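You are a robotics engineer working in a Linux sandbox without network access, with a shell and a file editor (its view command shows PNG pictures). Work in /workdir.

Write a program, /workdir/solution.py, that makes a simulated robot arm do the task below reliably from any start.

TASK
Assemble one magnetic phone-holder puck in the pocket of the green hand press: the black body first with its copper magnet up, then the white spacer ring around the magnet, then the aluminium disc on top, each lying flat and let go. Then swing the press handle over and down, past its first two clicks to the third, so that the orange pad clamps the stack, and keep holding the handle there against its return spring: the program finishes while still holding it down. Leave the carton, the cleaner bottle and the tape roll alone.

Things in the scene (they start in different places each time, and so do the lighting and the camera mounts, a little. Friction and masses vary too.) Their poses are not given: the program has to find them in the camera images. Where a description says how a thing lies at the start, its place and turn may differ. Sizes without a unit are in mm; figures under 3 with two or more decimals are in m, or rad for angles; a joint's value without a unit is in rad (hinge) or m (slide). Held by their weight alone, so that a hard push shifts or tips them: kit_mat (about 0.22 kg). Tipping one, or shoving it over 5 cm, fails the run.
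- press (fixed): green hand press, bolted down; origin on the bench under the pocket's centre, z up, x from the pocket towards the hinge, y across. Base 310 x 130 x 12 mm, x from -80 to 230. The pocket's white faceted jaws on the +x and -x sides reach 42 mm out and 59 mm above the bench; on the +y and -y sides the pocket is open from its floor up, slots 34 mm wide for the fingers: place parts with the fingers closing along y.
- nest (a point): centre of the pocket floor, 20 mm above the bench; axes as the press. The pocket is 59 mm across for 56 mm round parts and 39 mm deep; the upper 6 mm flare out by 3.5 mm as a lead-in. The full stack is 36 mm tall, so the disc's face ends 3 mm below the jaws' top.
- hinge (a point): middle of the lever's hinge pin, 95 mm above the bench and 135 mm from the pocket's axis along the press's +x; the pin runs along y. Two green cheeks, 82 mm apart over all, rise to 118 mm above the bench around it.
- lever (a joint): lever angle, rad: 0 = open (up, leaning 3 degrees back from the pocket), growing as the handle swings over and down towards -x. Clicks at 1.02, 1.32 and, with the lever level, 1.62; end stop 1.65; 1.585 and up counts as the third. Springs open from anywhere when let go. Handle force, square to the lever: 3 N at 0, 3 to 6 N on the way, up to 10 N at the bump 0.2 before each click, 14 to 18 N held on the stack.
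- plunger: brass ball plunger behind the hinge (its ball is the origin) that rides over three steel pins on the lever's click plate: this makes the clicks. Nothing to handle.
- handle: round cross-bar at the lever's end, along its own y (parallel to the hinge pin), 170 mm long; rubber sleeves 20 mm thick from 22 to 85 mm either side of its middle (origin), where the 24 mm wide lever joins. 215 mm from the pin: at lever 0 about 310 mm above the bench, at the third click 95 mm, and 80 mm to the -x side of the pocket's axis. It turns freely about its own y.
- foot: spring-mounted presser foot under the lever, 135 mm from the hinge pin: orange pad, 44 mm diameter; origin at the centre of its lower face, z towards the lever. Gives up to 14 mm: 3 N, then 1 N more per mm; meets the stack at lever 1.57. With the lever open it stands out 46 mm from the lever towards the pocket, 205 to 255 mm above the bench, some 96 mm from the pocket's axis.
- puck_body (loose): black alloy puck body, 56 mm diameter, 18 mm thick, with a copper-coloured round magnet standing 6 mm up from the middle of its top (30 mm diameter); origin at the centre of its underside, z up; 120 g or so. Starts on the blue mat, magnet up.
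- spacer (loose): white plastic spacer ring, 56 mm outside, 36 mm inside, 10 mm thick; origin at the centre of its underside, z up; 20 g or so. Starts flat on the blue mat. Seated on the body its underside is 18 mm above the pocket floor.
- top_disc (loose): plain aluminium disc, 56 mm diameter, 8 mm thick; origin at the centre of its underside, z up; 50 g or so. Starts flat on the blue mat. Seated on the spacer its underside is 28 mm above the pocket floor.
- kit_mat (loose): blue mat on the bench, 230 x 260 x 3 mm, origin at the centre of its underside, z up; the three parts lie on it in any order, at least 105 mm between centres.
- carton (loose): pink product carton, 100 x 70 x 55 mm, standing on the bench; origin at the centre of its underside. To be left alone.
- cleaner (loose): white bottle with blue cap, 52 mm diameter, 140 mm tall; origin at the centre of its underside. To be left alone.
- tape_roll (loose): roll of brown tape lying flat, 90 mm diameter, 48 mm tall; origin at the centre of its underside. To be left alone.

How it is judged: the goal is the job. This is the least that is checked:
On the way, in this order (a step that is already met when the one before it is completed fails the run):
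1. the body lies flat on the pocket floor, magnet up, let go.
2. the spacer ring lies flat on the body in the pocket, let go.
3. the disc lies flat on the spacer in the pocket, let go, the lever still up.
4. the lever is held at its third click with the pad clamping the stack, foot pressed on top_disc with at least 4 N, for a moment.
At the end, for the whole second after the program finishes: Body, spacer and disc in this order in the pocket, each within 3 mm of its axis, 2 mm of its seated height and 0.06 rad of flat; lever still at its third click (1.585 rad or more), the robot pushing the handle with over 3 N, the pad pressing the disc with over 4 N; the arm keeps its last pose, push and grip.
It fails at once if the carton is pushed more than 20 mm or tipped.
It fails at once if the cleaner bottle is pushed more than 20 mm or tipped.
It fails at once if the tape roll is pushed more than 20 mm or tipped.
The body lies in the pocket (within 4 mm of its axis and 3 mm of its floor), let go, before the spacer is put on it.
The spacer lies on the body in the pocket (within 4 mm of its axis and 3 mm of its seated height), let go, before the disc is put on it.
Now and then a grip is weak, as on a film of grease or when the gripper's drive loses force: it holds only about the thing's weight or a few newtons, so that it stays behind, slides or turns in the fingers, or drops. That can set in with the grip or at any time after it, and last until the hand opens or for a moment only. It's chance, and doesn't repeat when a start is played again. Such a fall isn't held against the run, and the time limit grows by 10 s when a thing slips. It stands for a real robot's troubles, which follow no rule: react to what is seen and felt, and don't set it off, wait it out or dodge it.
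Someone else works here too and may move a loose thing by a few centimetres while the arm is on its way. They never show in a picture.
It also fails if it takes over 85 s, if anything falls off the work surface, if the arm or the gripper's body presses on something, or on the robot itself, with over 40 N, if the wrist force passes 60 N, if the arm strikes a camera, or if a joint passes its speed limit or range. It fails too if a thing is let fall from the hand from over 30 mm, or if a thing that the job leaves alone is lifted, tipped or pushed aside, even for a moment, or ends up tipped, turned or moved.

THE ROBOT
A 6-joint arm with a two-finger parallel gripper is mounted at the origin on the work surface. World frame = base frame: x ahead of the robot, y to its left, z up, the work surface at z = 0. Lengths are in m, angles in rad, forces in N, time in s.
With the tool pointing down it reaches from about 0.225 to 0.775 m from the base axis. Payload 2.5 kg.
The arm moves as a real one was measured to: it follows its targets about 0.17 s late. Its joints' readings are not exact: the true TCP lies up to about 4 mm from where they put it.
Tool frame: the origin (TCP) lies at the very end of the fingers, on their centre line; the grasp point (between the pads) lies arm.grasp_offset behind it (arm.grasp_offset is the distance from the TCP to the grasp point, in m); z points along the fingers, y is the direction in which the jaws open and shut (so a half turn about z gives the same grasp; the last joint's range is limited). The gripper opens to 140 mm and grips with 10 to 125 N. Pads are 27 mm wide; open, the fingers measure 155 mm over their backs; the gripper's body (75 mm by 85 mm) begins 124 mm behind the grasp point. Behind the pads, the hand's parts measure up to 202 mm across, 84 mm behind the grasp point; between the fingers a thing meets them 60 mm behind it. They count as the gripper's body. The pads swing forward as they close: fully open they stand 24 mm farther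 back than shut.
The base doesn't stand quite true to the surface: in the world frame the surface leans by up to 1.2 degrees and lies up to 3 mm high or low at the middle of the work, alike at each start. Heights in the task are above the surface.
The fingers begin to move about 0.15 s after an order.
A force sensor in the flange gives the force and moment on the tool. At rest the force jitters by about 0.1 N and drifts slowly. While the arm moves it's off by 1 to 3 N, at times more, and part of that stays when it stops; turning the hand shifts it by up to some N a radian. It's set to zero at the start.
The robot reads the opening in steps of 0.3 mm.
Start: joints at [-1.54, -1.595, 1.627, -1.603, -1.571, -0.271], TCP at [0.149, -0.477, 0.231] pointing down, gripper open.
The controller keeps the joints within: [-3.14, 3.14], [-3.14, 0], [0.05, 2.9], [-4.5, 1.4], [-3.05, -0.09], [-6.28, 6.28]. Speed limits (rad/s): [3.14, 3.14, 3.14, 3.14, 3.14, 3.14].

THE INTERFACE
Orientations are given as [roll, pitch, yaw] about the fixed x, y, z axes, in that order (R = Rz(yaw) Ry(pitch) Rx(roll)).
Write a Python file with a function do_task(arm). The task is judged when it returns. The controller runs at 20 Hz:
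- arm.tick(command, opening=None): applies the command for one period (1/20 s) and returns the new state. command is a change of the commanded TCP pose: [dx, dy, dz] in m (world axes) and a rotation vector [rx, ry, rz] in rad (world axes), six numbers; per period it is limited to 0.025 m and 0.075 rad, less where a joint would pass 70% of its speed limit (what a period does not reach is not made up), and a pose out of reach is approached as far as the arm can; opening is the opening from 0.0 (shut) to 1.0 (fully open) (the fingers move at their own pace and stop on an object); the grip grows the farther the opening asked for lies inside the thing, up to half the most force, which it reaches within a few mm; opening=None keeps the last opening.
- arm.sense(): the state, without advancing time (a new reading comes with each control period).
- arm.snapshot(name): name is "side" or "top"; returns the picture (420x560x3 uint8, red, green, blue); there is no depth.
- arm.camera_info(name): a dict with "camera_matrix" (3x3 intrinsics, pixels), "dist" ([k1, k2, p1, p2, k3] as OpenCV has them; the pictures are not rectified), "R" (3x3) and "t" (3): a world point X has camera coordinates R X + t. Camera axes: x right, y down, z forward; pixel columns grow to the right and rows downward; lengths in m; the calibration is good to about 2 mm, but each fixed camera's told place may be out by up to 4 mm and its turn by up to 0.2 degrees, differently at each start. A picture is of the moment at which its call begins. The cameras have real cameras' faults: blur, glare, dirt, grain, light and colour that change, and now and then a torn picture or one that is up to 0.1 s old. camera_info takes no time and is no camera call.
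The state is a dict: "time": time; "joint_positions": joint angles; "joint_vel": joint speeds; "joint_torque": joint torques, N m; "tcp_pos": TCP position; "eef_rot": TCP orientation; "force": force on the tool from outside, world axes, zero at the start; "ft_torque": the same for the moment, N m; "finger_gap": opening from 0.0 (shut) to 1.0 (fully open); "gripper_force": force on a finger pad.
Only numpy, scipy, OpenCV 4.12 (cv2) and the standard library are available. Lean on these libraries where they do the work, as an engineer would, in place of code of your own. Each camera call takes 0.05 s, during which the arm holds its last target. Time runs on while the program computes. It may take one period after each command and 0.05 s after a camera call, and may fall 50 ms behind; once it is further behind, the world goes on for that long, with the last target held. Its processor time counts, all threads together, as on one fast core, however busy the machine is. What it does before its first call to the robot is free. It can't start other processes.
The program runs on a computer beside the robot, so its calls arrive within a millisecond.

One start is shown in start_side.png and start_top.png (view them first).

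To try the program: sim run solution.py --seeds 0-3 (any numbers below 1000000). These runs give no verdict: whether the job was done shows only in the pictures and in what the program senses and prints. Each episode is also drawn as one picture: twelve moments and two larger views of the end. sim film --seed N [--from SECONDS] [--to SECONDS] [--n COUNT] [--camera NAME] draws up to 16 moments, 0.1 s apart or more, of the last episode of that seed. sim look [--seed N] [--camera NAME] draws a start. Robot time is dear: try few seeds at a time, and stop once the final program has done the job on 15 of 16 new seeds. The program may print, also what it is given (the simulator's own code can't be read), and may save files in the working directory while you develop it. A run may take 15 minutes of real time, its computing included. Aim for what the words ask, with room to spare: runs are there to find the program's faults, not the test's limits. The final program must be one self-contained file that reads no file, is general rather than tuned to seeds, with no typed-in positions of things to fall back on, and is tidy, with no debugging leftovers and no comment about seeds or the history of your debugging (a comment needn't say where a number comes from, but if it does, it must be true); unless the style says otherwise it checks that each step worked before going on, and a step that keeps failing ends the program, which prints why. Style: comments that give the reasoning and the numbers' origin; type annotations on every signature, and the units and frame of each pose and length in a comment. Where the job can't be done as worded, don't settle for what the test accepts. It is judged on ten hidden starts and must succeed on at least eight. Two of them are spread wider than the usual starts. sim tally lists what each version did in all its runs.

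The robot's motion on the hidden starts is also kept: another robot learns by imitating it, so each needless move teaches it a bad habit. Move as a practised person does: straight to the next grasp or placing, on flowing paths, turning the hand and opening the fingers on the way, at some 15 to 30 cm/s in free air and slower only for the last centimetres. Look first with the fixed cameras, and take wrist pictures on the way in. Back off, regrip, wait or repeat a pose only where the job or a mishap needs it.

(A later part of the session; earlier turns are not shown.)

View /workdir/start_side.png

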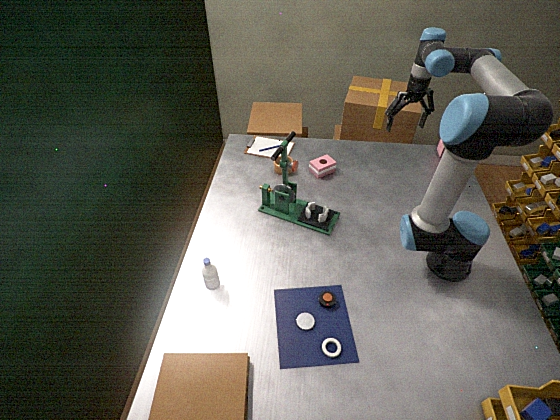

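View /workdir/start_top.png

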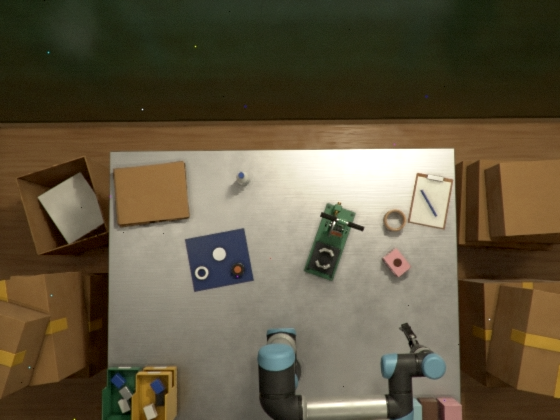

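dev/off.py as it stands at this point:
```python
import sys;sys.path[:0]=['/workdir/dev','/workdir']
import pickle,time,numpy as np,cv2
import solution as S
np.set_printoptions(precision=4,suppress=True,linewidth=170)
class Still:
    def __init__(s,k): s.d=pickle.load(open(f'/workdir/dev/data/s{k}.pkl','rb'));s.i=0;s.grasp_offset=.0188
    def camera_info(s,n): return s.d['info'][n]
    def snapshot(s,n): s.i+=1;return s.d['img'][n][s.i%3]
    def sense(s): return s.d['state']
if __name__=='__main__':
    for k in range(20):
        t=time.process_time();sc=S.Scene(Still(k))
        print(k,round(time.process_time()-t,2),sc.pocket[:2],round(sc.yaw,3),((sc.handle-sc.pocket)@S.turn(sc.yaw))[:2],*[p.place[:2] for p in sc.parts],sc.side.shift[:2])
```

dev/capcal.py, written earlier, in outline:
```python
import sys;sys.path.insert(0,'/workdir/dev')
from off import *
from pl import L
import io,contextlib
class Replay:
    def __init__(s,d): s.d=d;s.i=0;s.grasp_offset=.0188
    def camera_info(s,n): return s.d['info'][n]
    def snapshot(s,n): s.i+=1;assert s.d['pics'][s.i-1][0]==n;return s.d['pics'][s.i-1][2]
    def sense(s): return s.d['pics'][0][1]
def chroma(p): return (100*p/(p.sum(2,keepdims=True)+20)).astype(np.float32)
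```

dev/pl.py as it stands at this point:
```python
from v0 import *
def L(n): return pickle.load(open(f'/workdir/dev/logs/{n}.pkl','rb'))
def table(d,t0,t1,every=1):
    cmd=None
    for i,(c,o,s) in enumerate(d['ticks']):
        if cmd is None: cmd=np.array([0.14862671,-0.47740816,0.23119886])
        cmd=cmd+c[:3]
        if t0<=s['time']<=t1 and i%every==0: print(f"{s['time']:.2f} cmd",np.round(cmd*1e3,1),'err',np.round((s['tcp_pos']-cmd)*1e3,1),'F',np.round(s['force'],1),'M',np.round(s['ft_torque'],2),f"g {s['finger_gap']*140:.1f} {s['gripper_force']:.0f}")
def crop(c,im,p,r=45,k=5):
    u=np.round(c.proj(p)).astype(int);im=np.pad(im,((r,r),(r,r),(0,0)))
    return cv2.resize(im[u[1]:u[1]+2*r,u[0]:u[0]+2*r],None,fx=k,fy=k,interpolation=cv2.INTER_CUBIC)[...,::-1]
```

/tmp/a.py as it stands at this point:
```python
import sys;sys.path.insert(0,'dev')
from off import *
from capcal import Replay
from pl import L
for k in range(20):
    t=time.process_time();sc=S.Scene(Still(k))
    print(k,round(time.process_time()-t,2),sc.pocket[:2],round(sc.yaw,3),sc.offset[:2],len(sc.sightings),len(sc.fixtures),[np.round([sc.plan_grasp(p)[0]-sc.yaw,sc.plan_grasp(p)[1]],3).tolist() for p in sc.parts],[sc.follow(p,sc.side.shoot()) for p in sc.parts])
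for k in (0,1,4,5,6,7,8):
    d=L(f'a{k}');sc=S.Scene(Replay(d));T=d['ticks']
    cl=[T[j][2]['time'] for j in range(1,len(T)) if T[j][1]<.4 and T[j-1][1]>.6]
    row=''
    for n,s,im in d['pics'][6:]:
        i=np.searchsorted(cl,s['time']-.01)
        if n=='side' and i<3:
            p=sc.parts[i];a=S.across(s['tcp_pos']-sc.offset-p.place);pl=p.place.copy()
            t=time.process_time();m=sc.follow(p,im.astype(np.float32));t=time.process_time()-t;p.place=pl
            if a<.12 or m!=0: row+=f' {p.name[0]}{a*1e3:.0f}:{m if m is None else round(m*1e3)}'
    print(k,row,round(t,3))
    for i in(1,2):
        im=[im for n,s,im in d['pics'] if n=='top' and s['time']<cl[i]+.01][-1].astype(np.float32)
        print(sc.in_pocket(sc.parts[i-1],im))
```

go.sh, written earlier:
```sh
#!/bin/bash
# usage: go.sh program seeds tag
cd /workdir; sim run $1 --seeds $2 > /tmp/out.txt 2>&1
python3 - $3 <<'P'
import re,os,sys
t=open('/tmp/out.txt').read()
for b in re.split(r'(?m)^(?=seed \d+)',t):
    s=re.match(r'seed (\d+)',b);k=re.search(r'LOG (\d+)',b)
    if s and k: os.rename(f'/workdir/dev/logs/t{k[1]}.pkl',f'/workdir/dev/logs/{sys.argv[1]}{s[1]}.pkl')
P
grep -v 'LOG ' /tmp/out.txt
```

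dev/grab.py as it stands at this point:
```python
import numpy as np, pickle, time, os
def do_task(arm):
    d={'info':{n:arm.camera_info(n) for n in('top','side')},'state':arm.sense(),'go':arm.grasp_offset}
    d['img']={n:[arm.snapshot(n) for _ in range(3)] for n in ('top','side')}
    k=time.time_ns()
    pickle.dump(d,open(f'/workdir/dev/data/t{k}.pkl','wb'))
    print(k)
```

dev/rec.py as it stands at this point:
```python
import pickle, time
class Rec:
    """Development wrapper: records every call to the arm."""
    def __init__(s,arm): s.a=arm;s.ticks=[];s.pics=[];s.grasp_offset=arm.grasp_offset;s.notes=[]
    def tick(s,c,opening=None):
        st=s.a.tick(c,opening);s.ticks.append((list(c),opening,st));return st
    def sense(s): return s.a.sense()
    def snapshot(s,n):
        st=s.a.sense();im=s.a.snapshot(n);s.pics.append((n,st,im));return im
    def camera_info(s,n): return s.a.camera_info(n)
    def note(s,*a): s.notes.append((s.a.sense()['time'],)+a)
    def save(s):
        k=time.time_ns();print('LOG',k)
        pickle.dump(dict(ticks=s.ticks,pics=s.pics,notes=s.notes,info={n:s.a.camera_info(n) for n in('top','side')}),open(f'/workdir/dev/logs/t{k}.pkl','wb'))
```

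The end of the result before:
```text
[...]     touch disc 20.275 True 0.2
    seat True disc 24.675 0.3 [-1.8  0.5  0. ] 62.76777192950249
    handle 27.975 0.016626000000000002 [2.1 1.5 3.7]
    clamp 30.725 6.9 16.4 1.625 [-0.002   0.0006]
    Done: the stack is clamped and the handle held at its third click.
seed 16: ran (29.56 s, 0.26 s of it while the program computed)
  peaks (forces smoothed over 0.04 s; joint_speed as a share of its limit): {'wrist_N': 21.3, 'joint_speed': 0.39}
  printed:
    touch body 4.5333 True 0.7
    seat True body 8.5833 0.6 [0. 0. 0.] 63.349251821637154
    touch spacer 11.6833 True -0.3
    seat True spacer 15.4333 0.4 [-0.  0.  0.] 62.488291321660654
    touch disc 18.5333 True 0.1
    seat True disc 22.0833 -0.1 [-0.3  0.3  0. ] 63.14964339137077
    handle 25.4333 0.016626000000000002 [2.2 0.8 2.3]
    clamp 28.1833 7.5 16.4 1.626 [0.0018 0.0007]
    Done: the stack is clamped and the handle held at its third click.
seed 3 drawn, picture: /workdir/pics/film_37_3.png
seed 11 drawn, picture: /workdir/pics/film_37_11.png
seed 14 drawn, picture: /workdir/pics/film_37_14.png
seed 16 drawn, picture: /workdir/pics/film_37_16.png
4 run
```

```bash
cd /workdir; ls . dev dev/logs pics; wc -l solution.py; sim tally; sed -n '/^class Job/,$p' solution.py
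```

View /workdir/pics/film_37_14.png

```text
.:
dev
pics
solution.py
start_side.png
start_top.png

dev:
capcal.py
data
ex1.py
go.sh
grab.py
ins.py
logs
looks
off.py
pl.py
rec.py
run.py
v0.py
v1.py
v2.py

dev/logs:
a0.pkl
a1.pkl
a3.pkl
a4.pkl
a5.pkl
a6.pkl
a7.pkl
a8.pkl
b11.pkl
b13.pkl
b14.pkl
b16.pkl
b3.pkl
b9.pkl
ex2.pkl

pics:
film_21_2.png
film_23_0.png
film_23_1.png
film_29_3.png
film_29_4.png
film_29_5.png
film_29_6.png
film_29_7.png
film_29_8.png
film_33_11.png
film_33_13.png
film_33_3.png
film_33_9.png
film_37_11.png
film_37_14.png
film_37_16.png
film_37_3.png
1036 solution.py
version 1, dev/grab.py: 1 runs, on seeds 0; peak wrist force 0 N, highest fall 0 mm, largest shift of a thing to be left alone 0 mm
version 2, dev/grab.py: 19 runs, on seeds 1-19; peak wrist force 0 N, highest fall 0 mm, largest shift of a thing to be left alone 0 mm
version 3, dev/ex1.py: 1 runs, on seeds 2; peak wrist force 15 N, highest fall 0 mm, largest shift of a thing to be left alone 0 mm
version 4, dev/run.py: 16 runs, on seeds 0-1,3-9,11,13-14,16; peak wrist force 62 N, highest fall 0 mm, largest shift of a thing to be left alone 2 mm
The program as it stands hasn't run.
class Job:
    """The assembly. Poses are in the world frame (m, rad) unless said otherwise."""

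    def __init__(self, arm: Any) -> None:
        self.scene, self.hand, self.bench = Scene(arm), Hand(arm), Bench()
        self.grasp_offset = arm.grasp_offset
        self.pocket_felt: Optional[Array] = None  # the pocket's axis, once a part has gone in

    def pocket(self) -> Array:
        """The press frame's origin, as well as it is known by now."""
        axis = self.scene.pocket + self.scene.offset if self.pocket_felt is None else self.pocket_felt
        return level(axis, self.bench.height(axis))

    def to_press(self, points: Array) -> Array:
        """World points (m) in the press frame."""
        return (points - self.pocket()) @ turn(self.scene.yaw)

    def from_press(self, point: Sequence[float]) -> Array:
        """A point of the press frame (m) in the world."""
        return turn(self.scene.yaw) @ point + self.pocket()

    def route(self, over: Array) -> list[Array]:
        """Corners from where the hand is to a point up in the air, clear of the parts and the press."""
        here = self.hand.target
        x, y, z = self.to_press(here)
        if np.hypot(x, y) < 0.07 and z < JAW_TOP + 0.01:  # straight up until the tips clear the jaws
            corners = [here + 0.01 * UP, level(here, 0.115)]
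        elif z < 0.04:
            corners = [here + 0.07 * UP]
        else:
            corners = []
        # The lever and its handle rise from x = 0.096 on, 0.085 either side; the hand is 0.2 across.
        line = self.to_press(np.linspace((corners or [here])[-1], over, 40)[3:-3])
        near = line[(abs(line[:, 1]) < 0.19) & (line[:, 0] > 0.035)]
        if len(near):
            _, y, z = near[np.argmax(near[:, 0])]
            corners.append(self.from_press([0.0, y, z]))
        return [*corners, over]

    def sight_wrist(self) -> bool:
        """Sight the wrist once. It never breaks a glide off."""
        self.scene.sight_wrist(self.scene.top.shoot(), self.hand.tcp)
        return False

    def approach(self, part: Part) -> None:
        """Bring the open fingers down around the part, to just above the ground, following it if it is moved."""
        hand, scene = self.hand, self.scene
        hand.opening = PART_OPEN

        def look() -> bool:
            # Once the hand is over the part it hides it; and only then is it slow enough sideways
            # that a late picture does not misplace the wrist.
            if across(hand.tcp - scene.offset - part.place) < 0.008:
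                return self.sight_wrist()
            moved = scene.follow(part, scene.side.shoot())
            if moved:
                print(f"The {part.name} has been moved by {1000 * moved:.0f} mm.", hand.state["time"], hand.tcp - scene.offset - part.place)
            return bool(moved)

        arrived = False
        while not arrived:
            yaw, ground = (scene.yaw, part.place[2]) if self.at_pocket(part) else scene.plan_grasp(part)
            offset = scene.offset
            aim = part.place + offset
            margin = self.bench.doubt(aim) + (0.001 if ground == MAT_TOP else 0.015)
            low = level(aim, self.bench.height(aim) + ground - TIP_RETREAT + margin)
            arrived = hand.glide([*self.route(low + 0.095 * UP), low + 0.025 * UP, low], pointing_down(yaw), FEEL_SPEED,
                                 look=look, look_time=3.0, trim=lambda: scene.offset - offset)
        self.sight_wrist()

    def at_pocket(self, part: Part) -> bool:
        """Whether the part lies in or on the jaws, where the fingers fit only through the slots."""
        return across(part.place - self.scene.pocket) < 0.04

    def pick(self, part: Part) -> bool:
        """Grip the part with the TCP level with its underside; False if it was not where it was seen.

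        The thin parts leave no room for the arm's height error, so the fingertips feel for the
        ground. The hand then rises as the closing pads swing forward, which leaves them 2 mm clear.
        """
        hand = self.hand
        self.approach(part)
        aim = part.place + self.scene.offset
        expected = self.bench.height(aim) + part.place[2] - TIP_RETREAT
        slack = 0.0 if self.at_pocket(part) else self.bench.doubt(aim) + 0.008  # Never grip the part below.
        touched = hand.feel_down(aim, expected - slack, FEEL_SPEED)
        grasp = level(aim, hand.tcp[2] + TIP_RETREAT)
        print("touch", part.name, hand.state["time"], touched, round(1e3 * (hand.tcp[2] - expected), 1))
        hand.close(PART_SHUT, grasp)
        if self.slipped():
            return False
        if touched and part.place[2] == MAT_TOP and abs(grasp[2] - TIP_RETREAT - expected) < self.bench.doubt(aim) + 0.002:
            self.bench.learn(grasp - MAT_TOP * UP)
        return True

    def slipped(self) -> bool:
        """Whether the pads have closed farther than a part held across its middle lets them."""
        return self.hand.gap < PART_SHUT + 0.0015

    def carry(self) -> bool:
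        """Carry the part low, in one arc, to just above the jaws; False if it slips on the way."""
        hand, first = self.hand, self.pocket_felt is None
        pocket = self.pocket()
        entry = pocket + (JAW_TOP + 0.002 + self.bench.doubt(pocket)) * UP
        if across(entry - hand.target) < 0.04:  # It was taken from the jaws.
            corners = [level(hand.target, entry[2] + 0.02), entry + 0.015 * UP, entry]
        else:
            corners = [*self.route(entry + 0.04 * UP), entry + 0.012 * UP, entry]
        # After the first part the pocket's place is known by feel, and the camera is not needed.
        return hand.glide(corners, pointing_down(self.scene.yaw), FEEL_SPEED, stop=self.slipped,
                          look=self.sight_wrist if first else None, look_time=0.5, trim=lambda: self.pocket() - pocket)

    def lower(self, part: Part, start: Array, rest: Array) -> Outcome:
        """Lower the held part over start (m) until it stops, giving way to the lead-in.

        rest is the wrench (N, N m) with the part hanging free.
        """
        hand, floor, doubt = self.hand, self.bench.height(start), self.bench.doubt(start)
        aim, free_aim = start.copy(), start.copy()
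        pressed_at: list[float] = []  # heights (m) since the present contact began
        for _ in range(120):
            load = hand.wrench() - rest
            height = hand.tcp[2] - floor
            to_go = height - part.seat
            pressed_at = [*pressed_at, height] if load[2] > TOUCH else []
            stalled = len(pressed_at) > 5 and pressed_at[-6] - height < 0.00015
            seated = bool(pressed_at) and abs(to_go) < doubt + 0.001
            if self.slipped():
                return Outcome.LOST
            if seated or to_go < -doubt - 0.001 or (stalled and to_go < part.leeway):
                print("seat", seated, part.name, hand.state["time"], round(1e3 * to_go, 1), ((free_aim - self.pocket()) @ turn(self.scene.yaw) * 1e3).round(1), hand.grip)
                # If it had to give way, it now grazes the wall, and the axis lies up to 0.8 mm farther on.
                yielded = free_aim - start
                self.pocket_felt = free_aim + yielded - shorten(yielded, 0.0008)
                if seated:
                    self.bench.learn(hand.tcp - part.seat * UP)
                return Outcome.SEATED if seated else Outcome.UNSURE
            if stalled:
                print("stalled", part.name, hand.state["time"], round(1e3 * to_go, 1), ((start - self.pocket()) @ turn(self.scene.yaw) * 1e3).round(1), (load[:3] @ turn(self.scene.yaw)).round(1), (load[3:] @ turn(self.scene.yaw)).round(2))
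                break
            # The moment shows a side force far more quietly than the force reading does. The arm
            # yields about 0.2 mm per N; a quarter of that each period is stable despite the lag.
            aim += 5e-5 * shorten(np.array([-load[4], load[3], 0.0]) / SENSOR_HEIGHT, 0.7)
            if pressed_at:
                z = hand.tcp[2] - 0.0008  # leans on it with about 10 N
            else:
                free_aim = aim.copy()
                ahead = max(hand.target[2] - floor - part.seat - doubt, 0.0)
                limit = FEEL_SPEED if height > JAW_TOP - 0.006 else BORE_SPEED
                z = hand.target[2] - PERIOD * min(limit, SEAT_SPEED + 5 * ahead)
            hand.step(level(aim, z))
        return Outcome.STUCK

    def seat(self, part: Part) -> Outcome:
        """Put the held part on its seat. If it catches on something flat, try again a little aside."""
        hand, pocket, rest = self.hand, self.pocket(), self.hand.wrench(2)
        outcome = self.lower(part, pocket, rest)
        # Six tries 5 mm out cover errors up to 8 mm; those along x first, where the slots are tight.
        # In the bore there is only 1.5 mm of room, and only the magnet to catch on.
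        for angle in np.radians([0, 180, 60, 240, 120, 300]):
            if outcome is not Outcome.STUCK:
                break
            caught = hand.tcp
            aside = 0.005 if caught[2] - pocket[2] > JAW_TOP - 0.008 else 0.0015
            start = level(pocket + turn(self.scene.yaw + angle) @ [aside, 0.0, 0.0], caught[2] + 0.003)
            for share in (0.0, 0.0, 0.4, 0.8, 1.0, 1.0):
                hand.step(share * start + (1 - share) * level(caught, start[2]))
            outcome = self.lower(part, start, rest)
        return outcome

    def put_back(self, part: Part) -> None:
        """Set a badly held part down where it came from, so that it does not fall."""
        hand = self.hand
        aim = part.place + self.scene.offset
        ground = level(aim, self.bench.height(aim) + part.place[2])
        if hand.glide([*self.route(ground + 0.09 * UP), ground + 0.04 * UP, ground + 0.02 * UP], hand.attitude,
                      FEEL_SPEED, stop=lambda: hand.grip < 1 and self.slipped()):
            hand.feel_down(aim, ground[2] - 0.002, FEEL_SPEED)

    def confirm(self, part: Part) -> bool:
        """Rise out of the pocket until the side camera sees under the fingers; whether the part is in."""
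        hand, scene = self.hand, self.scene
        hand.glide([level(hand.target, 0.15)], hand.attitude)
        return scene.in_pocket(part, scene.side, scene.side.shoot(3))

    def look_for(self, part: Part) -> bool:
        """Find a part that has left the hand; True if it lies in the stack as it should."""
        hand, scene = self.hand, self.scene
        last = hand.tcp - scene.offset
        hand.opening = PART_OPEN
        # It may just have stayed behind on the mat, where the side camera sees it past the hand.
        if across(last - part.place) < 0.08 and part.place[2] == MAT_TOP:
            over = level(part.place + scene.offset, 0.1) - 0.05 * turn(scene.yaw)[:, 1]
            hand.glide(self.route(over), hand.attitude)
            if scene.follow(part, scene.side.shoot(3)) is not None:
                return False
        # Towards the press's -y the arm is out of the way of both cameras.
        beside = self.to_press(last + scene.offset)[1]
        for y in (beside - 0.2, min(beside, 0.0) - 0.25):
            hand.glide(self.route(self.from_press([-0.04, y, 0.13])), pointing_down(scene.yaw))
            pictures = scene.shoot_both()
            found = scene.find_again(part, pictures, last)
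            central = not found or across(part.place - scene.pocket) < 0.005
            if central and scene.in_pocket(part, scene.top, pictures[scene.top]):
                return True
            if found:
                part.place[2] = max(part.place[2], part.seat) if self.at_pocket(part) else part.place[2]
                return False
        raise Failure(f"the {part.name} got away and cannot be found")

    def stack(self, part: Part) -> None:
        """Put the part on the stack and let go of it, fetching it again after a mishap."""
        hand = self.hand
        for _ in range(TRIES):
            try:
                outcome = self.seat(part) if self.pick(part) and self.carry() else Outcome.LOST
            except Bump:
                print("bump", hand.state["time"])
                outcome = Outcome.STUCK
            if outcome is not Outcome.SEATED:
                print(f"The {part.name} was not felt on its seat: {outcome.value}.", hand.state["time"])
            if outcome in (Outcome.SEATED, Outcome.UNSURE):
                hand.release(PART_OPEN)
            elif hand.opening == PART_SHUT and (hand.grip > 2 or not self.slipped()):
                self.put_back(part)
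                hand.release(PART_OPEN)
            if outcome is Outcome.SEATED or (outcome is Outcome.UNSURE and self.confirm(part)) or self.look_for(part):
                part.place = self.scene.pocket + part.seat * UP
                return
        raise Failure(f"the {part.name} did not go into the pocket in {TRIES} tries")


class Lever:
    """Works the handle by the sleeve on the press's -y side. Poses in the world frame (m, rad)."""

    def __init__(self, job: Job) -> None:
        self.hand = job.hand
        self.axes = job.bench.lean() @ turn(job.scene.yaw)  # of the press frame
        # The hinge is reckoned from the jaws' top, since that is what was seen and felt.
        self.hinge = job.pocket() + JAW_TOP * UP + self.axes @ (HINGE - [0.0, SLEEVE_MIDDLE, JAW_TOP])
        # The fingers close along x and keep one attitude, as the handle turns freely. For a far
        # press they point outwards, which keeps the wrist within reach at the handle's height.
        tilt = np.clip((across(self.hinge) - 0.62) / 0.25, 0.0, 0.5)
        self.attitude = Rotation.from_rotvec(-tilt * self.axes[:, 1]) * pointing_down(job.scene.yaw + np.pi / 2)
        self.reach = self.attitude.apply([0.0, 0.0, job.grasp_offset])  # from the handle to the TCP
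        self.angle = 0.0  # as commanded
        self.give = np.zeros(2)  # m yielded along the lever and along the handle
        self.rest = np.zeros(6)
        self.efforts: list[tuple[float, float]] = []  # lever angle (rad), push square to the lever (N)

    def pose(self) -> Array:
        """The TCP for the commanded angle."""
        arm = (LEVER_LENGTH + self.give[0]) * spoke(self.angle) + [0.0, self.give[1], 0.0]
        return self.hinge + self.axes @ arm + self.reach

    def approach(self) -> None:
        """From the pocket up past the presser foot, turning on the way, and down around the sleeve."""
        hand = self.hand
        self.angle = 0.01  # 2 mm forward: the closing pads should draw the lever on, not into its stop.
        grip, back = self.pose(), -self.reach / np.linalg.norm(self.reach)

        def narrow() -> bool:
            if hand.tcp[2] > 0.08:
                hand.opening = HANDLE_OPEN
            return False

        here = hand.target
        hand.glide([level(here, max(here[2], 0.06) + 0.02), level(here, 0.31), grip + 0.085 * back, grip + 0.03 * back,
                    grip], self.attitude, turning=(0.12, 0.85), stop=narrow)

    def grasp(self) -> None:
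        """Close on the sleeve, 20 mm thick."""
        hand = self.hand
        self.angle, self.give, self.efforts = 0.01, np.zeros(2), []
        hand.close(HANDLE_SHUT, self.pose())
        self.rest = np.mean(hand.wrenches[-6:-2], axis=0)  # while the pads were still on their way
        print("handle", hand.state["time"], hand.gap, ((hand.wrench() - self.rest)[:3] @ self.axes).round(1))
        if not 0.013 < hand.gap < 0.026:
            raise Failure("the handle is not between the fingers")

    def step(self) -> float:
        """One period towards the commanded angle, yielding to side forces; the push on the handle (N)."""
        hand = self.hand
        hand.step(self.pose())
        x, _, z = (hand.tcp - self.reach - self.hinge) @ self.axes
        angle = np.arctan2(-x, z) + LEVER_LEAN
        force = (hand.wrench() - self.rest)[:3] @ self.axes
        self.give += 2.5e-5 * shorten(np.array([force @ spoke(angle), force[1]]), 2.0)
        self.efforts.append((angle, -force @ spoke(angle + np.pi / 2)))
        return self.efforts[-1][1]

    def swing(self, end: float, top_rate: float, stop: Callable[[float], bool]) -> bool:
        """Swing to an angle (rad) at up to top_rate (rad/s); False if stop, given the push (N), ends it."""
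        rate = 0.0
        while self.angle != end:
            left = abs(end - self.angle)
            rate = min(rate + 2.5 * PERIOD, top_rate, np.sqrt(0.1 ** 2 + 2 * 1.2 * max(0.0, left - 0.02)))
            self.angle = end if left < rate * PERIOD else self.angle + np.sign(end - self.angle) * rate * PERIOD
            if stop(self.step()):
                return False
        return True

    def settle(self) -> float:
        """The push (N) once the arm has caught up."""
        return float(np.mean([self.step() for _ in range(7)][-3:]))

    def clamp(self) -> bool:
        """Swing down to the third click; True if the stack is felt under the pad and the grip is sound."""
        hand = self.hand

        def weak_or_hard(push: float) -> bool:
            return (hand.grip < FIRM and len(self.efforts) > 3) or push > 24  # The stack takes 18 N at most.

        self.swing(THIRD_CLICK + 0.012, 0.9, weak_or_hard)  # The arm yields by about that much.
        if hand.grip < FIRM:
            return False
        if self.efforts[-1][1] > 24:
            self.angle = self.efforts[-1][0] - (END_STOP - THIRD_CLICK)
            if self.angle < THIRD_CLICK - 0.04:
                return False
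        push = self.settle()
        # The foot's spring adds about 6 N between meeting the stack (1.57) and the click.
        before = np.median([effort for angle, effort in self.efforts if 1.48 < angle < 1.57])
        print("clamp", hand.state["time"], round(before, 1), round(push, 1), round(self.efforts[-1][0], 3), self.give.round(4))
        if push > max(before + 3, 11.0):
            return hand.grip > FIRM
        # Not felt, so the handle may have slid up the pads: find the end stop and ease off from there.
        if self.swing(self.angle + 0.12, 0.08, weak_or_hard) or hand.grip < FIRM:
            return False
        self.angle = self.efforts[-1][0] - (END_STOP - THIRD_CLICK) / 2
        return self.settle() > 11.0 and hand.grip > FIRM

    def press(self) -> None:
        """Clamp the stack and keep holding. After a slip, take the lever back up and grip afresh."""
        self.approach()
        for _ in range(TRIES):
            self.grasp()
            if self.clamp():
                return
            print("The stack was not felt under the pad: taking the handle back up.")
            self.swing(0.01, 0.9, lambda push: False)
            self.settle()
            self.hand.release(HANDLE_OPEN)
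            self.hand.hold(3)
        raise Failure(f"the lever could not be held at its third click in {TRIES} tries")


def do_task(arm: Any) -> None:
    """Assemble the puck and hold the press shut, or say why not."""
    try:
        job = Job(arm)
        for part in job.scene.parts:
            job.stack(part)
        Lever(job).press()
        print("Done: the stack is clamped and the handle held at its third click.")
    except Failure as reason:
        print(f"Stopped: {reason}.")
    except Bump:
        print("Stopped: the hand ran into something.")
```

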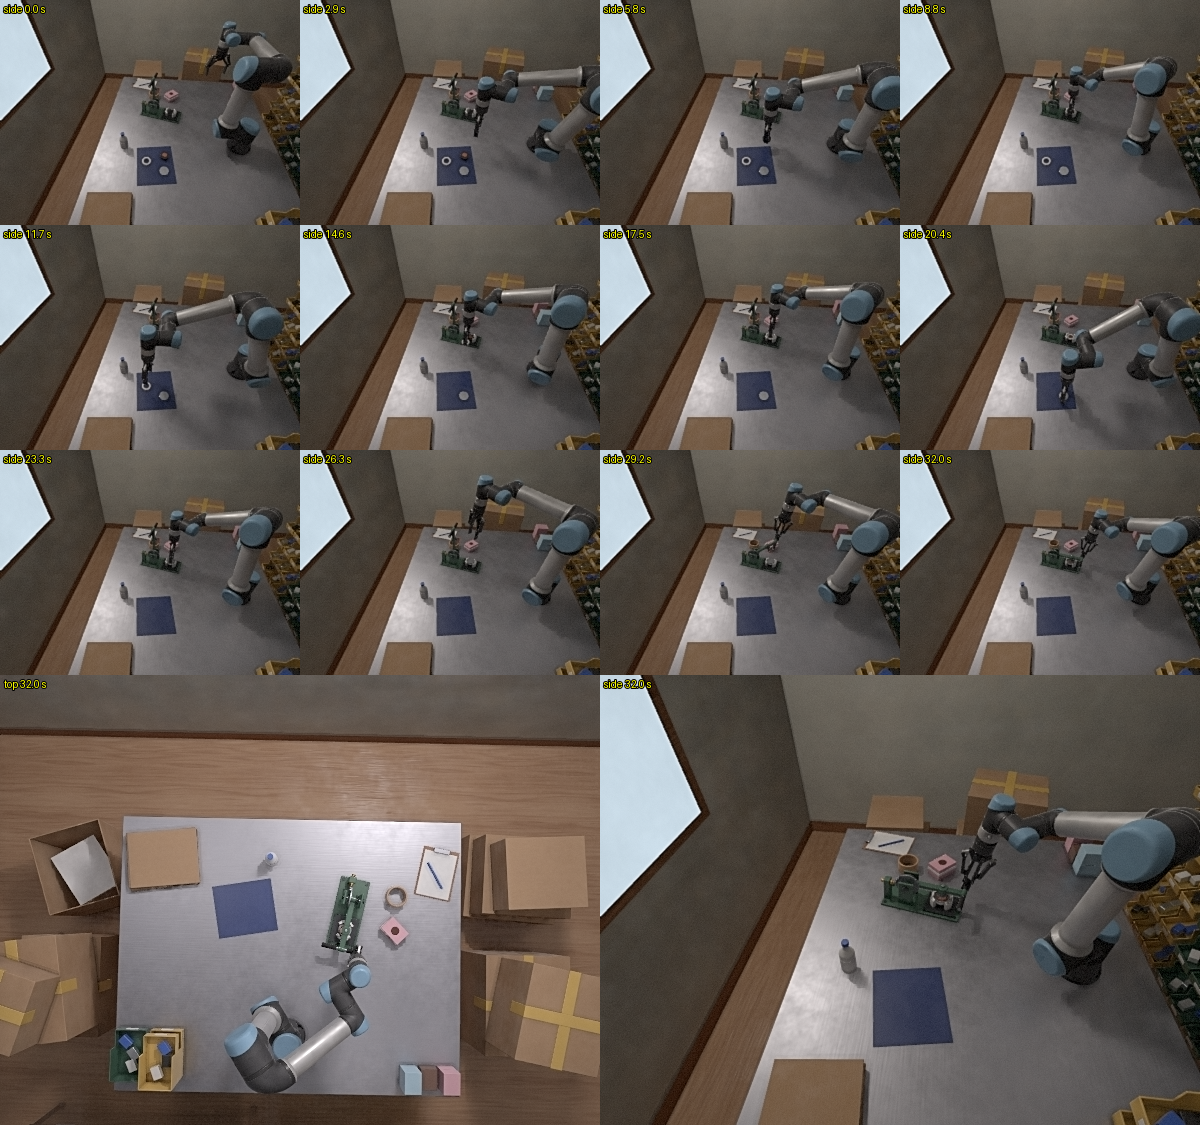

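```bash
cd /workdir; grep -nE '^(class|def) |^    def ' solution.py | awk -F'[:(]' '{printf "%s:%s; ", $1,$2}' | tr -s ' '; echo
cat > /tmp/a.py <<'E'
import sys,glob,os;sys.path.insert(0,'dev')
from off import *
from capcal import Replay
from pl import L
import io,contextlib
def shift(cam,a,b,c,half):
    P=S.lattice(c,(half,half),.002);A,B=(cv2.GaussianBlur(cam.sample(x,P).mean(2),(0,0),1) for x in(a,b))
    try: cc,W=cv2.findTransformECC(A,B,np.eye(2,3,dtype=np.float32),cv2.MOTION_TRANSLATION)
    except cv2.error: return 'hidden'
    return f'{np.hypot(*W[:,2])*2:.1f}' if cc>.85 else 'hidden'
for f in sorted(glob.glob('dev/logs/[ab]*.pkl')):
    d=L(os.path.basename(f)[:-4])
    with contextlib.redirect_stdout(io.StringIO()): sc=S.Scene(Replay(d))
    tops=[(s['time'],im.astype(np.float32)) for n,s,im in d['pics'] if n=='top'];a=tops[1][1];t,b=tops[-1]
    P=S.lattice(S.FIELD_MIDDLE,S.FIELD_HALF,.003);v=sc.top.sample(a,P);r,g,bl=cv2.split(v)
    m=cv2.morphologyEx((((bl-(r+g)/2)/(v.sum(2)+30))>.06).astype(np.uint8),cv2.MORPH_OPEN,np.ones((5,5)))
    c=max(cv2.findContours(m,cv2.RETR_EXTERNAL,cv2.CHAIN_APPROX_NONE)[0],key=cv2.contourArea)
    cor=[P[int(y),int(x)] for x,y in cv2.boxPoints(cv2.minAreaRect(c))]
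    pink=cv2.GaussianBlur(((r-g)+(bl-g)*.7)/(v.sum(2)+30),(0,0),5)*(P[...,1]<-.15)*(P[...,0]<.6)
    car=S.peak(pink.astype(np.float32),P)[1]
    print(os.path.basename(f),round(t),'mat corners',[shift(sc.top,a,b,k,.025) for k in cor],'carton',shift(sc.top,a,b,car,.07),'bottle',shift(sc.top,a,b,sc.fixtures[sc.fixtures[:,2]==.14].mean(0)*[1,1,.5],.05))
E
python3 /tmp/a.py
```

```text
61:class Failure; 65:class Bump; 71:def turn; 77:def level; 82:def across; 87:def shorten; 92:def lattice; 98:def radii; 103:def pointing_down; 108:def spoke; 115:def box; 120:def drum; 140:class Part; 151:def make_parts; 164:class Camera; 167: def __init__; 174: def shoot; 179: def project; 190: def sample; 195: def coverage; 208: def fit; 257:def correlate; 265:def peak; 271:def greenness; 277:def colour_score; 286:def rim_score; 303:class Scene; 306: def __init__; 318: def shoot_both; 322: def agree; 327: def find_press; 351: def find_parts; 367: def refine; 372: def press_points; 380: def clutter_points; 396: def sight_wrist; 413: def scores; 422: def follow; 436: def find_again; 455: def in_pocket; 475: def plan_grasp; 495:class Bench; 498: def __init__; 503: def terms; 507: def height; 511: def doubt; 515: def learn; 522: def lean; 529:class Hand; 532: def __init__; 542: def tcp; 547: def gap; 552: def grip; 556: def wrench; 563: def step; 574: def hold; 579: def close; 590: def release; 599: def feel_down; 608: def plan; 630: def glide; 670:class Outcome; 678:class Job; 681: def __init__; 686: def pocket; 691: def to_press; 695: def from_press; 699: def route; 717: def sight_wrist; 722: def approach; 748: def at_pocket; 752: def pick; 773: def slipped; 777: def carry; 790: def lower; 831: def seat; 848: def put_back; 857: def confirm; 863: def look_for; 888: def stack; 910:class Lever; 913: def __init__; 928: def pose; 933: def approach; 948: def grasp; 958: def step; 969: def swing; 980: def settle; 984: def clamp; 1010: def press; 1025:def do_task; 
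a0.pkl 19 mat corners ['17.5', 'hidden', '1.0', 'hidden'] carton 0.5 bottle 0.3
a1.pkl 19 mat corners ['hidden', '2.4', '2.0', '2.1'] carton hidden bottle hidden
a3.pkl 13 mat corners ['1.7', 'hidden', '1.3', 'hidden'] carton 0.0 bottle 0.3
a4.pkl 20 mat corners ['1.6', 'hidden', '1.6', '1.3'] carton hidden bottle hidden
a5.pkl 21 mat corners ['hidden', '2.6', '0.3', '1.4'] carton hidden bottle 0.2
a6.pkl 21 mat corners ['1.5', 'hidden', '0.3', '1.4'] carton hidden bottle hidden
a7.pkl 20 mat corners ['hidden', '1.5', '0.3', '1.3'] carton 0.1 bottle 0.1
a8.pkl 20 mat corners ['1.7', '7.0', '1.1', '1.5'] carton 0.8 bottle 0.7
b11.pkl 21 mat corners ['0.2', 'hidden', '1.9', '1.4'] carton hidden bottle hidden
b13.pkl 24 mat corners ['7.9', '1.7', '14.1', 'hidden'] carton hidden bottle 0.5
b14.pkl 20 mat corners ['hidden', '2.9', '1.0', '0.4'] carton 0.3 bottle 0.8
b16.pkl 18 mat corners ['1.8', 'hidden', '1.8', '2.6'] carton 0.2 bottle 0.3
b3.pkl 21 mat corners ['hidden', '9.2', '2.2', '0.5'] carton 0.1 bottle 0.4
b9.pkl 34 mat corners ['3.5', '1.5', '1.5', '2.8'] carton hidden bottle 0.2
```

```bash
cd /workdir; cat > dev/clear.py <<'E'
import sys,glob,os;sys.path.insert(0,'/workdir/dev')
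from off import *
from capcal import Replay
from pl import L
from scipy.spatial.transform import Rotation
import io,contextlib
def gap(points,s):
    q=abs0=(points-s['tcp_pos'])@Rotation.from_euler('xyz',s['eef_rot']).as_matrix();x,y,z=abs(q[:,0]),abs(q[:,1]),-q[:,2];g=s['finger_gap']*.07
    bx=lambda dx,dy,dz:np.linalg.norm(np.maximum(np.c_[dx,dy,dz],0),axis=1)
    return np.min([bx(x-.014,y-g-.012,abs(z-.035)-.035),bx(x-.022,y-.065-g*.52,abs(z-.12)-.055),bx(np.hypot(x,y)-.045,0*x,abs(z-.27)-.13)])
for f in sys.argv[1:]:
    d=L(f)
    with contextlib.redirect_stdout(io.StringIO()): sc=S.Scene(Replay(d))
    n=len(sc.press_points());cl=sc.fixtures[n:]+sc.offset;pr=sc.fixtures[:n]+sc.offset;pr=pr[pr[:,2]>.1]
    T=[s for c,o,s in d['ticks']];th=[s['time'] for c,o,s in d['ticks'] if o<.1][:1] or [99]
    a=min((gap(cl,s),s['time']) for s in T);b=min((gap(pr,s),s['time']) for s in T if s['time']<th[0]-1.3)
    print(f,f'clutter {a[0]*1e3:.0f} mm at {a[1]:.1f}s; lever/cheeks {b[0]*1e3:.0f} mm at {b[1]:.1f}s')
E
python3 dev/clear.py a0 a1 a4 a5 a7 a8 b3 b9 b11 b13 b14 b16
cat > dev/inj.py <<'E'
"""Development only: runs the program with faults injected, as listed in dev/faults.txt."""
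import sys;sys.path[:0]=['/workdir/dev','/workdir']
import numpy as np, solution as S
from rec import Rec
F=eval(open('/workdir/dev/faults.txt').read())
class Faulty(Rec):
    job=None;part=None;left=0;loose=None;lever=None;held=0
    def tick(s,c,opening=None):
        st=s.a.sense();j=s.job
        if j and s.part is not None and opening<.36 and opening>.3:
            drops=F.get('drop',{}).get(s.part.name)
            if drops and st['gripper_force']>30 and not s.left:
                kind,v=drops[0];p=j.to_press(st['tcp_pos'])
                if (kind=='z' and p[2]>s.part.place[2]+v) or (kind=='y' and p[1]<v and p[2]>.06):
                    drops.pop(0);s.left=2;print('INJECT drop',s.part.name,round(st['time'],2),p.round(3))
        if s.lever and F.get('loose') and s.lever.angle>F['loose'][0][0] and not s.left:
            _,s.left,s.loose=F['loose'].pop(0);print('INJECT loose',round(st['time'],2))
        if s.left:
            s.left-=1;opening=s.loose/140 if s.loose else .5
        return super().tick(c,opening)
def do_task(arm):
    arm=Faulty(arm);stack=S.Job.stack;seat=S.Job.seat;init=S.Lever.__init__
    def st(job,part):
        arm.job,arm.part=job,part
        if part.name in F.get('moved',{}): part.place=part.place+np.r_[F['moved'][part.name],0]
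        if part.name in F.get('aim',{}):
            e=S.turn(job.scene.yaw)@np.r_[F['aim'][part.name],0]
            if job.pocket_felt is None: job.scene.pocket=job.scene.pocket+e
            else: job.pocket_felt=job.pocket_felt+e
        stack(job,part);arm.part=None
    def li(self,job):
        init(self,job);arm.lever=self
        if 'tilt' in F:
            self.attitude=S.Rotation.from_rotvec(-F['tilt']*self.axes[:,1])*S.pointing_down(job.scene.yaw+np.pi/2)
            self.reach=self.attitude.apply([0,0,job.grasp_offset])
    S.Job.stack=st;S.Lever.__init__=li
    try: S.do_task(arm)
    finally: S.Job.stack=stack;S.Lever.__init__=init;arm.save()
E
echo "{'drop':{'body':[('y',.20)],'spacer':[('y',.22)],'disc':[('y',.22)]},'loose':[(1.3,6,19.5)]}" > dev/faults.txt; dev/go.sh dev/inj.py 10 i | sed 's/array//g' | cut -c1-220
```

```text
a0 clutter 126 mm at 4.8s; lever/cheeks 47 mm at 9.2s
a1 clutter 12 mm at 19.5s; lever/cheeks 44 mm at 24.9s
a4 clutter 92 mm at 21.1s; lever/cheeks 48 mm at 26.4s
a5 clutter 69 mm at 13.8s; lever/cheeks 47 mm at 26.0s
a7 clutter 91 mm at 5.2s; lever/cheeks 52 mm at 9.4s
a8 clutter 140 mm at 5.1s; lever/cheeks 49 mm at 25.2s
b3 clutter 113 mm at 13.2s; lever/cheeks 48 mm at 26.6s
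b9 clutter 149 mm at 4.6s; lever/cheeks 47 mm at 29.5s
b11 clutter 138 mm at 5.1s; lever/cheeks 47 mm at 26.4s
b13 clutter 49 mm at 12.6s; lever/cheeks 51 mm at 22.8s
b14 clutter 118 mm at 12.7s; lever/cheeks 47 mm at 10.2s
b16 clutter 122 mm at 18.0s; lever/cheeks 49 mm at 23.7s
seed 10: stopped at 53.62 s: the program stopped with an error, or used up its computing time (53.62 s, 0.27 s of it while the program computed)
  peaks (forces smoothed over 0.04 s; joint_speed as a share of its limit): {'wrist_N': 32.31, 'joint_speed': 0.52}
  printed:
    Traceback (most recent call last):
      File "/workdir/dev/inj.py", line 38, in do_task
        finally: S.Job.stack=stack;S.Lever.__init__=init;arm.save()
                                                         ~~~~~~~~^^
      File "/workdir/dev/rec.py", line 14, in save
        pickle.dump(dict(ticks=s.ticks,pics=s.pics,notes=s.notes,info={n:s.a.camera_info(n) for n in('top','side')}),open(f'/workdir/dev/logs/t{k}.pkl','wb'))
        ~~~~~~~~~~~^^^^^^^^^^^^^^^^^^^^^^^^^^^^^^^^^^^^^^^^^^^^^^^^^^^^^^^^^^^^^^^^^^^^^^^^^^^^^^^^^^^^^^^^^^^^^^^^^^^^^^^^^^^^^^^^^^^^^^^^^^^^^^^^^^^^^^^^^^^
    OSError: [Errno 27] File too large
    touch body 5.2167 True 0.4
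    INJECT drop body 7.02 [-0.069  0.191  0.092]
    The body was not felt on its seat: it has slipped from the grip. 7.3667
    find_again [(0.97, ([ 0.501, -0.116,  0.   ])), (0.67, ([ 0.474, -0.206,  0.012])), (0.64, ([ 0.477, -0.2  ,  0.02 ])), (0.55, ([ 0.522, -0.248,  0.035])), (0.46, ([ 0.525, -0.23 ,  0.05 ]))]
    touch body 11.7167 True 1.4
    seat True body 15.6167 1.8 [0. 0. 0.] 63.36758181452751
    touch spacer 19.6667 True 0.4
    INJECT drop spacer 21.77 [-0.107  0.219  0.091]
    The spacer was not felt on its seat: it has slipped from the grip. 22.1167
    find_again [(0.96, ([ 0.5  , -0.073,  0.   ])), (0.46, ([ 0.494, -0.244,  0.012])), (0.54, ([ 0.497, -0.238,  0.02 ])), (0.57, ([ 0.497, -0.235,  0.035])), (0.5, ([ 0.497, -0.229,  0.05 ]))]
    touch spacer 26.3167 True -0.4
    seat True spacer 29.5667 -0.5 [0. 0. 0.] 62.84884330110799
    touch disc 33.3167 True -0.3
    INJECT drop disc 35.07 [-0.13   0.218  0.089]
    The disc was not felt on its seat: it has slipped from the grip. 35.4167
    find_again [(0.94, ([ 0.49 , -0.069,  0.   ])), (0.55, ([ 0.484, -0.225,  0.012])), (0.56, ([ 0.484, -0.225,  0.02 ])), (0.65, ([ 0.493, -0.234,  0.035])), (0.61, ([ 0.493, -0.231,  0.05 ]))]
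    touch disc 39.6167 True -0.3
    seat True disc 42.5667 -0.4 [0. 0. 0.] 62.871665954589844
    handle 45.8167 0.016626000000000002 [-0.7  0.6  2.1]
    INJECT loose 47.37
    The stack was not felt under the pad: taking the handle back up.
    handle 50.8667 0.016626000000000002 [-0.2  0.9  2. ]
    clamp 53.6167 8.1 15.9 1.625 [0.0026 0.0024]
    Done: the stack is clamped and the handle held at its third click.
seed 10 drawn, picture: /workdir/pics/film_38_10.png
1 run
```

```bash
cd /workdir; rm -f dev/logs/t*.pkl; python3 - <<'E'
s=open('dev/rec.py').read()
s=s.replace("        k=time.time_ns();print('LOG',k)\n","""        k=time.time_ns();print('LOG',k);P=s.pics
        if len(P)>75:
            near=lambda i,j:0<=j<len(P) and abs(P[i][1]['time']-P[j][1]['time'])<.07
            s.pics=[p for i,p in enumerate(P) if i<6 or near(i,i-1) or near(i,i+1)][:75]
""")
open('dev/rec.py','w').write(s)
E
echo "{'drop':{'body':[('y',.12)],'spacer':[('y',.075)],'disc':[('y',.045)]}}" > dev/faults.txt; dev/go.sh dev/inj.py 12 i | sed 's/array//g' | cut -c1-220
echo "{'drop':{'spacer':[('z',.002)]},'moved':{'body':(.03,.02),'disc':(-.02,-.035)},'aim':{'body':(.0065,0),'spacer':(0,.004),'disc':(-.006,.002)},'tilt':.45}" > dev/faults.txt; dev/go.sh dev/inj.py 13 i | sed 's/array//g' | cut -c1-220
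```

```text
seed 12: stopped at 9.65 s: the force at the wrist passed 60 N (9.65 s, 0.24 s of it while the program computed)
  peaks (forces smoothed over 0.04 s; joint_speed as a share of its limit): {'wrist_N': 67.4, 'joint_speed': 0.27}
  printed:
    touch body 5.1833 True 0.3
    INJECT drop body 6.43 [-0.02   0.118  0.088]
    The body was not felt on its seat: it has slipped from the grip. 6.7833
    find_again [(0.74, ([0.474, 0.03 , 0.   ])), (0.75, ([0.474, 0.03 , 0.012])), (0.73, ([0.477, 0.033, 0.02 ])), (0.67, ([ 0.528, -0.003,  0.035])), (0.61, ([0.531, 0.006, 0.05 ]))]
seed 12 drawn, picture: /workdir/pics/film_39_12.png
1 run
seed 13: ran (40.65 s, 0.35 s of it while the program computed)
  peaks (forces smoothed over 0.04 s; joint_speed as a share of its limit): {'wrist_N': 21.01, 'joint_speed': 0.46}
  printed:
    The body has been moved by 36 mm. 2.1 [-0.24005413 -0.54843398  0.18055002]
    touch body 5.55 True 0.4
    stalled body 8.6 40.5 [0. 0. 0.] [-0.8  0.2 11.2] [ 0.15  0.02 -0.  ]
    stalled body 9.5 40.9 [ 5.  -0.  63.5] [-0.7 -0.2 10.2] [0.   0.07 0.01]
    seat True body 11.95 2.6 [-6.6 -1.6 63.8] 65.0400598347187
    touch spacer 14.7 True -1.0
    INJECT drop spacer 15.25 [-0.033  0.226  0.007]
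    The spacer was not felt on its seat: it has slipped from the grip. 15.6
    touch spacer 17.9 True -0.5
    seat False spacer 22.3 -1.6 [ 0.2 -2.7  0. ] 62.30951511888634
    The spacer was not felt on its seat: it is deep enough, but has moved in the fingers. 22.3
    in_pocket [0.33 0.54 0.8  0.9  0.89 0.73 0.44 0.3 ] [0.7  1.14 1.59 0.97 0.34 1.52 1.46 0.87]
    find_again [(0.42, ([0.559, 0.034, 0.   ])), (0.6, ([0.559, 0.049, 0.012])), (0.71, ([0.559, 0.049, 0.02 ])), (0.78, ([0.556, 0.058, 0.035])), (0.73, ([0.556, 0.058, 0.05 ]))]
    in_pocket [0.89 0.93 1.15 1.46 1.6  1.53 1.29 1.06] [1.31 1.53 2.02 1.3  0.88 1.45 1.89 1.34]
    The disc has been moved by 40 mm. 25.35 [-0.09635882 -0.35577849  0.12945077]
    touch disc 27.95 True -1.2
    stalled disc 30.75 7.3 [0. 0. 0.] [-0.8 -1.4 10.1] [0.01 0.37 0.02]
    seat False disc 32.4 -1.5 [ 5.9 -1.3 58.3] 62.63257831335068
    The disc was not felt on its seat: it is deep enough, but has moved in the fingers. 32.4
    in_pocket [-0.08 -0.09 -0.08 -0.08 -0.08 -0.08 -0.07 -0.08] [0.83 1.11 1.51 1.45 1.56 1.67 1.55 0.95]
    handle 36.5 0.016300000000000002 [-5.7 -1.   2.5]
    clamp 39.25 7.4 15.4 1.623 [ 0.004  -0.0015]
    Done: the stack is clamped and the handle held at its third click.
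seed 13 drawn, picture: /workdir/pics/film_40_13.png
1 run
Traceback (most recent call last):
  File "<stdin>", line 5, in <module>
FileNotFoundError: [Errno 2] No such file or directory: '/workdir/dev/logs/t1799226329318596802.pkl' -> '/workdir/dev/logs/i12.pkl'
```

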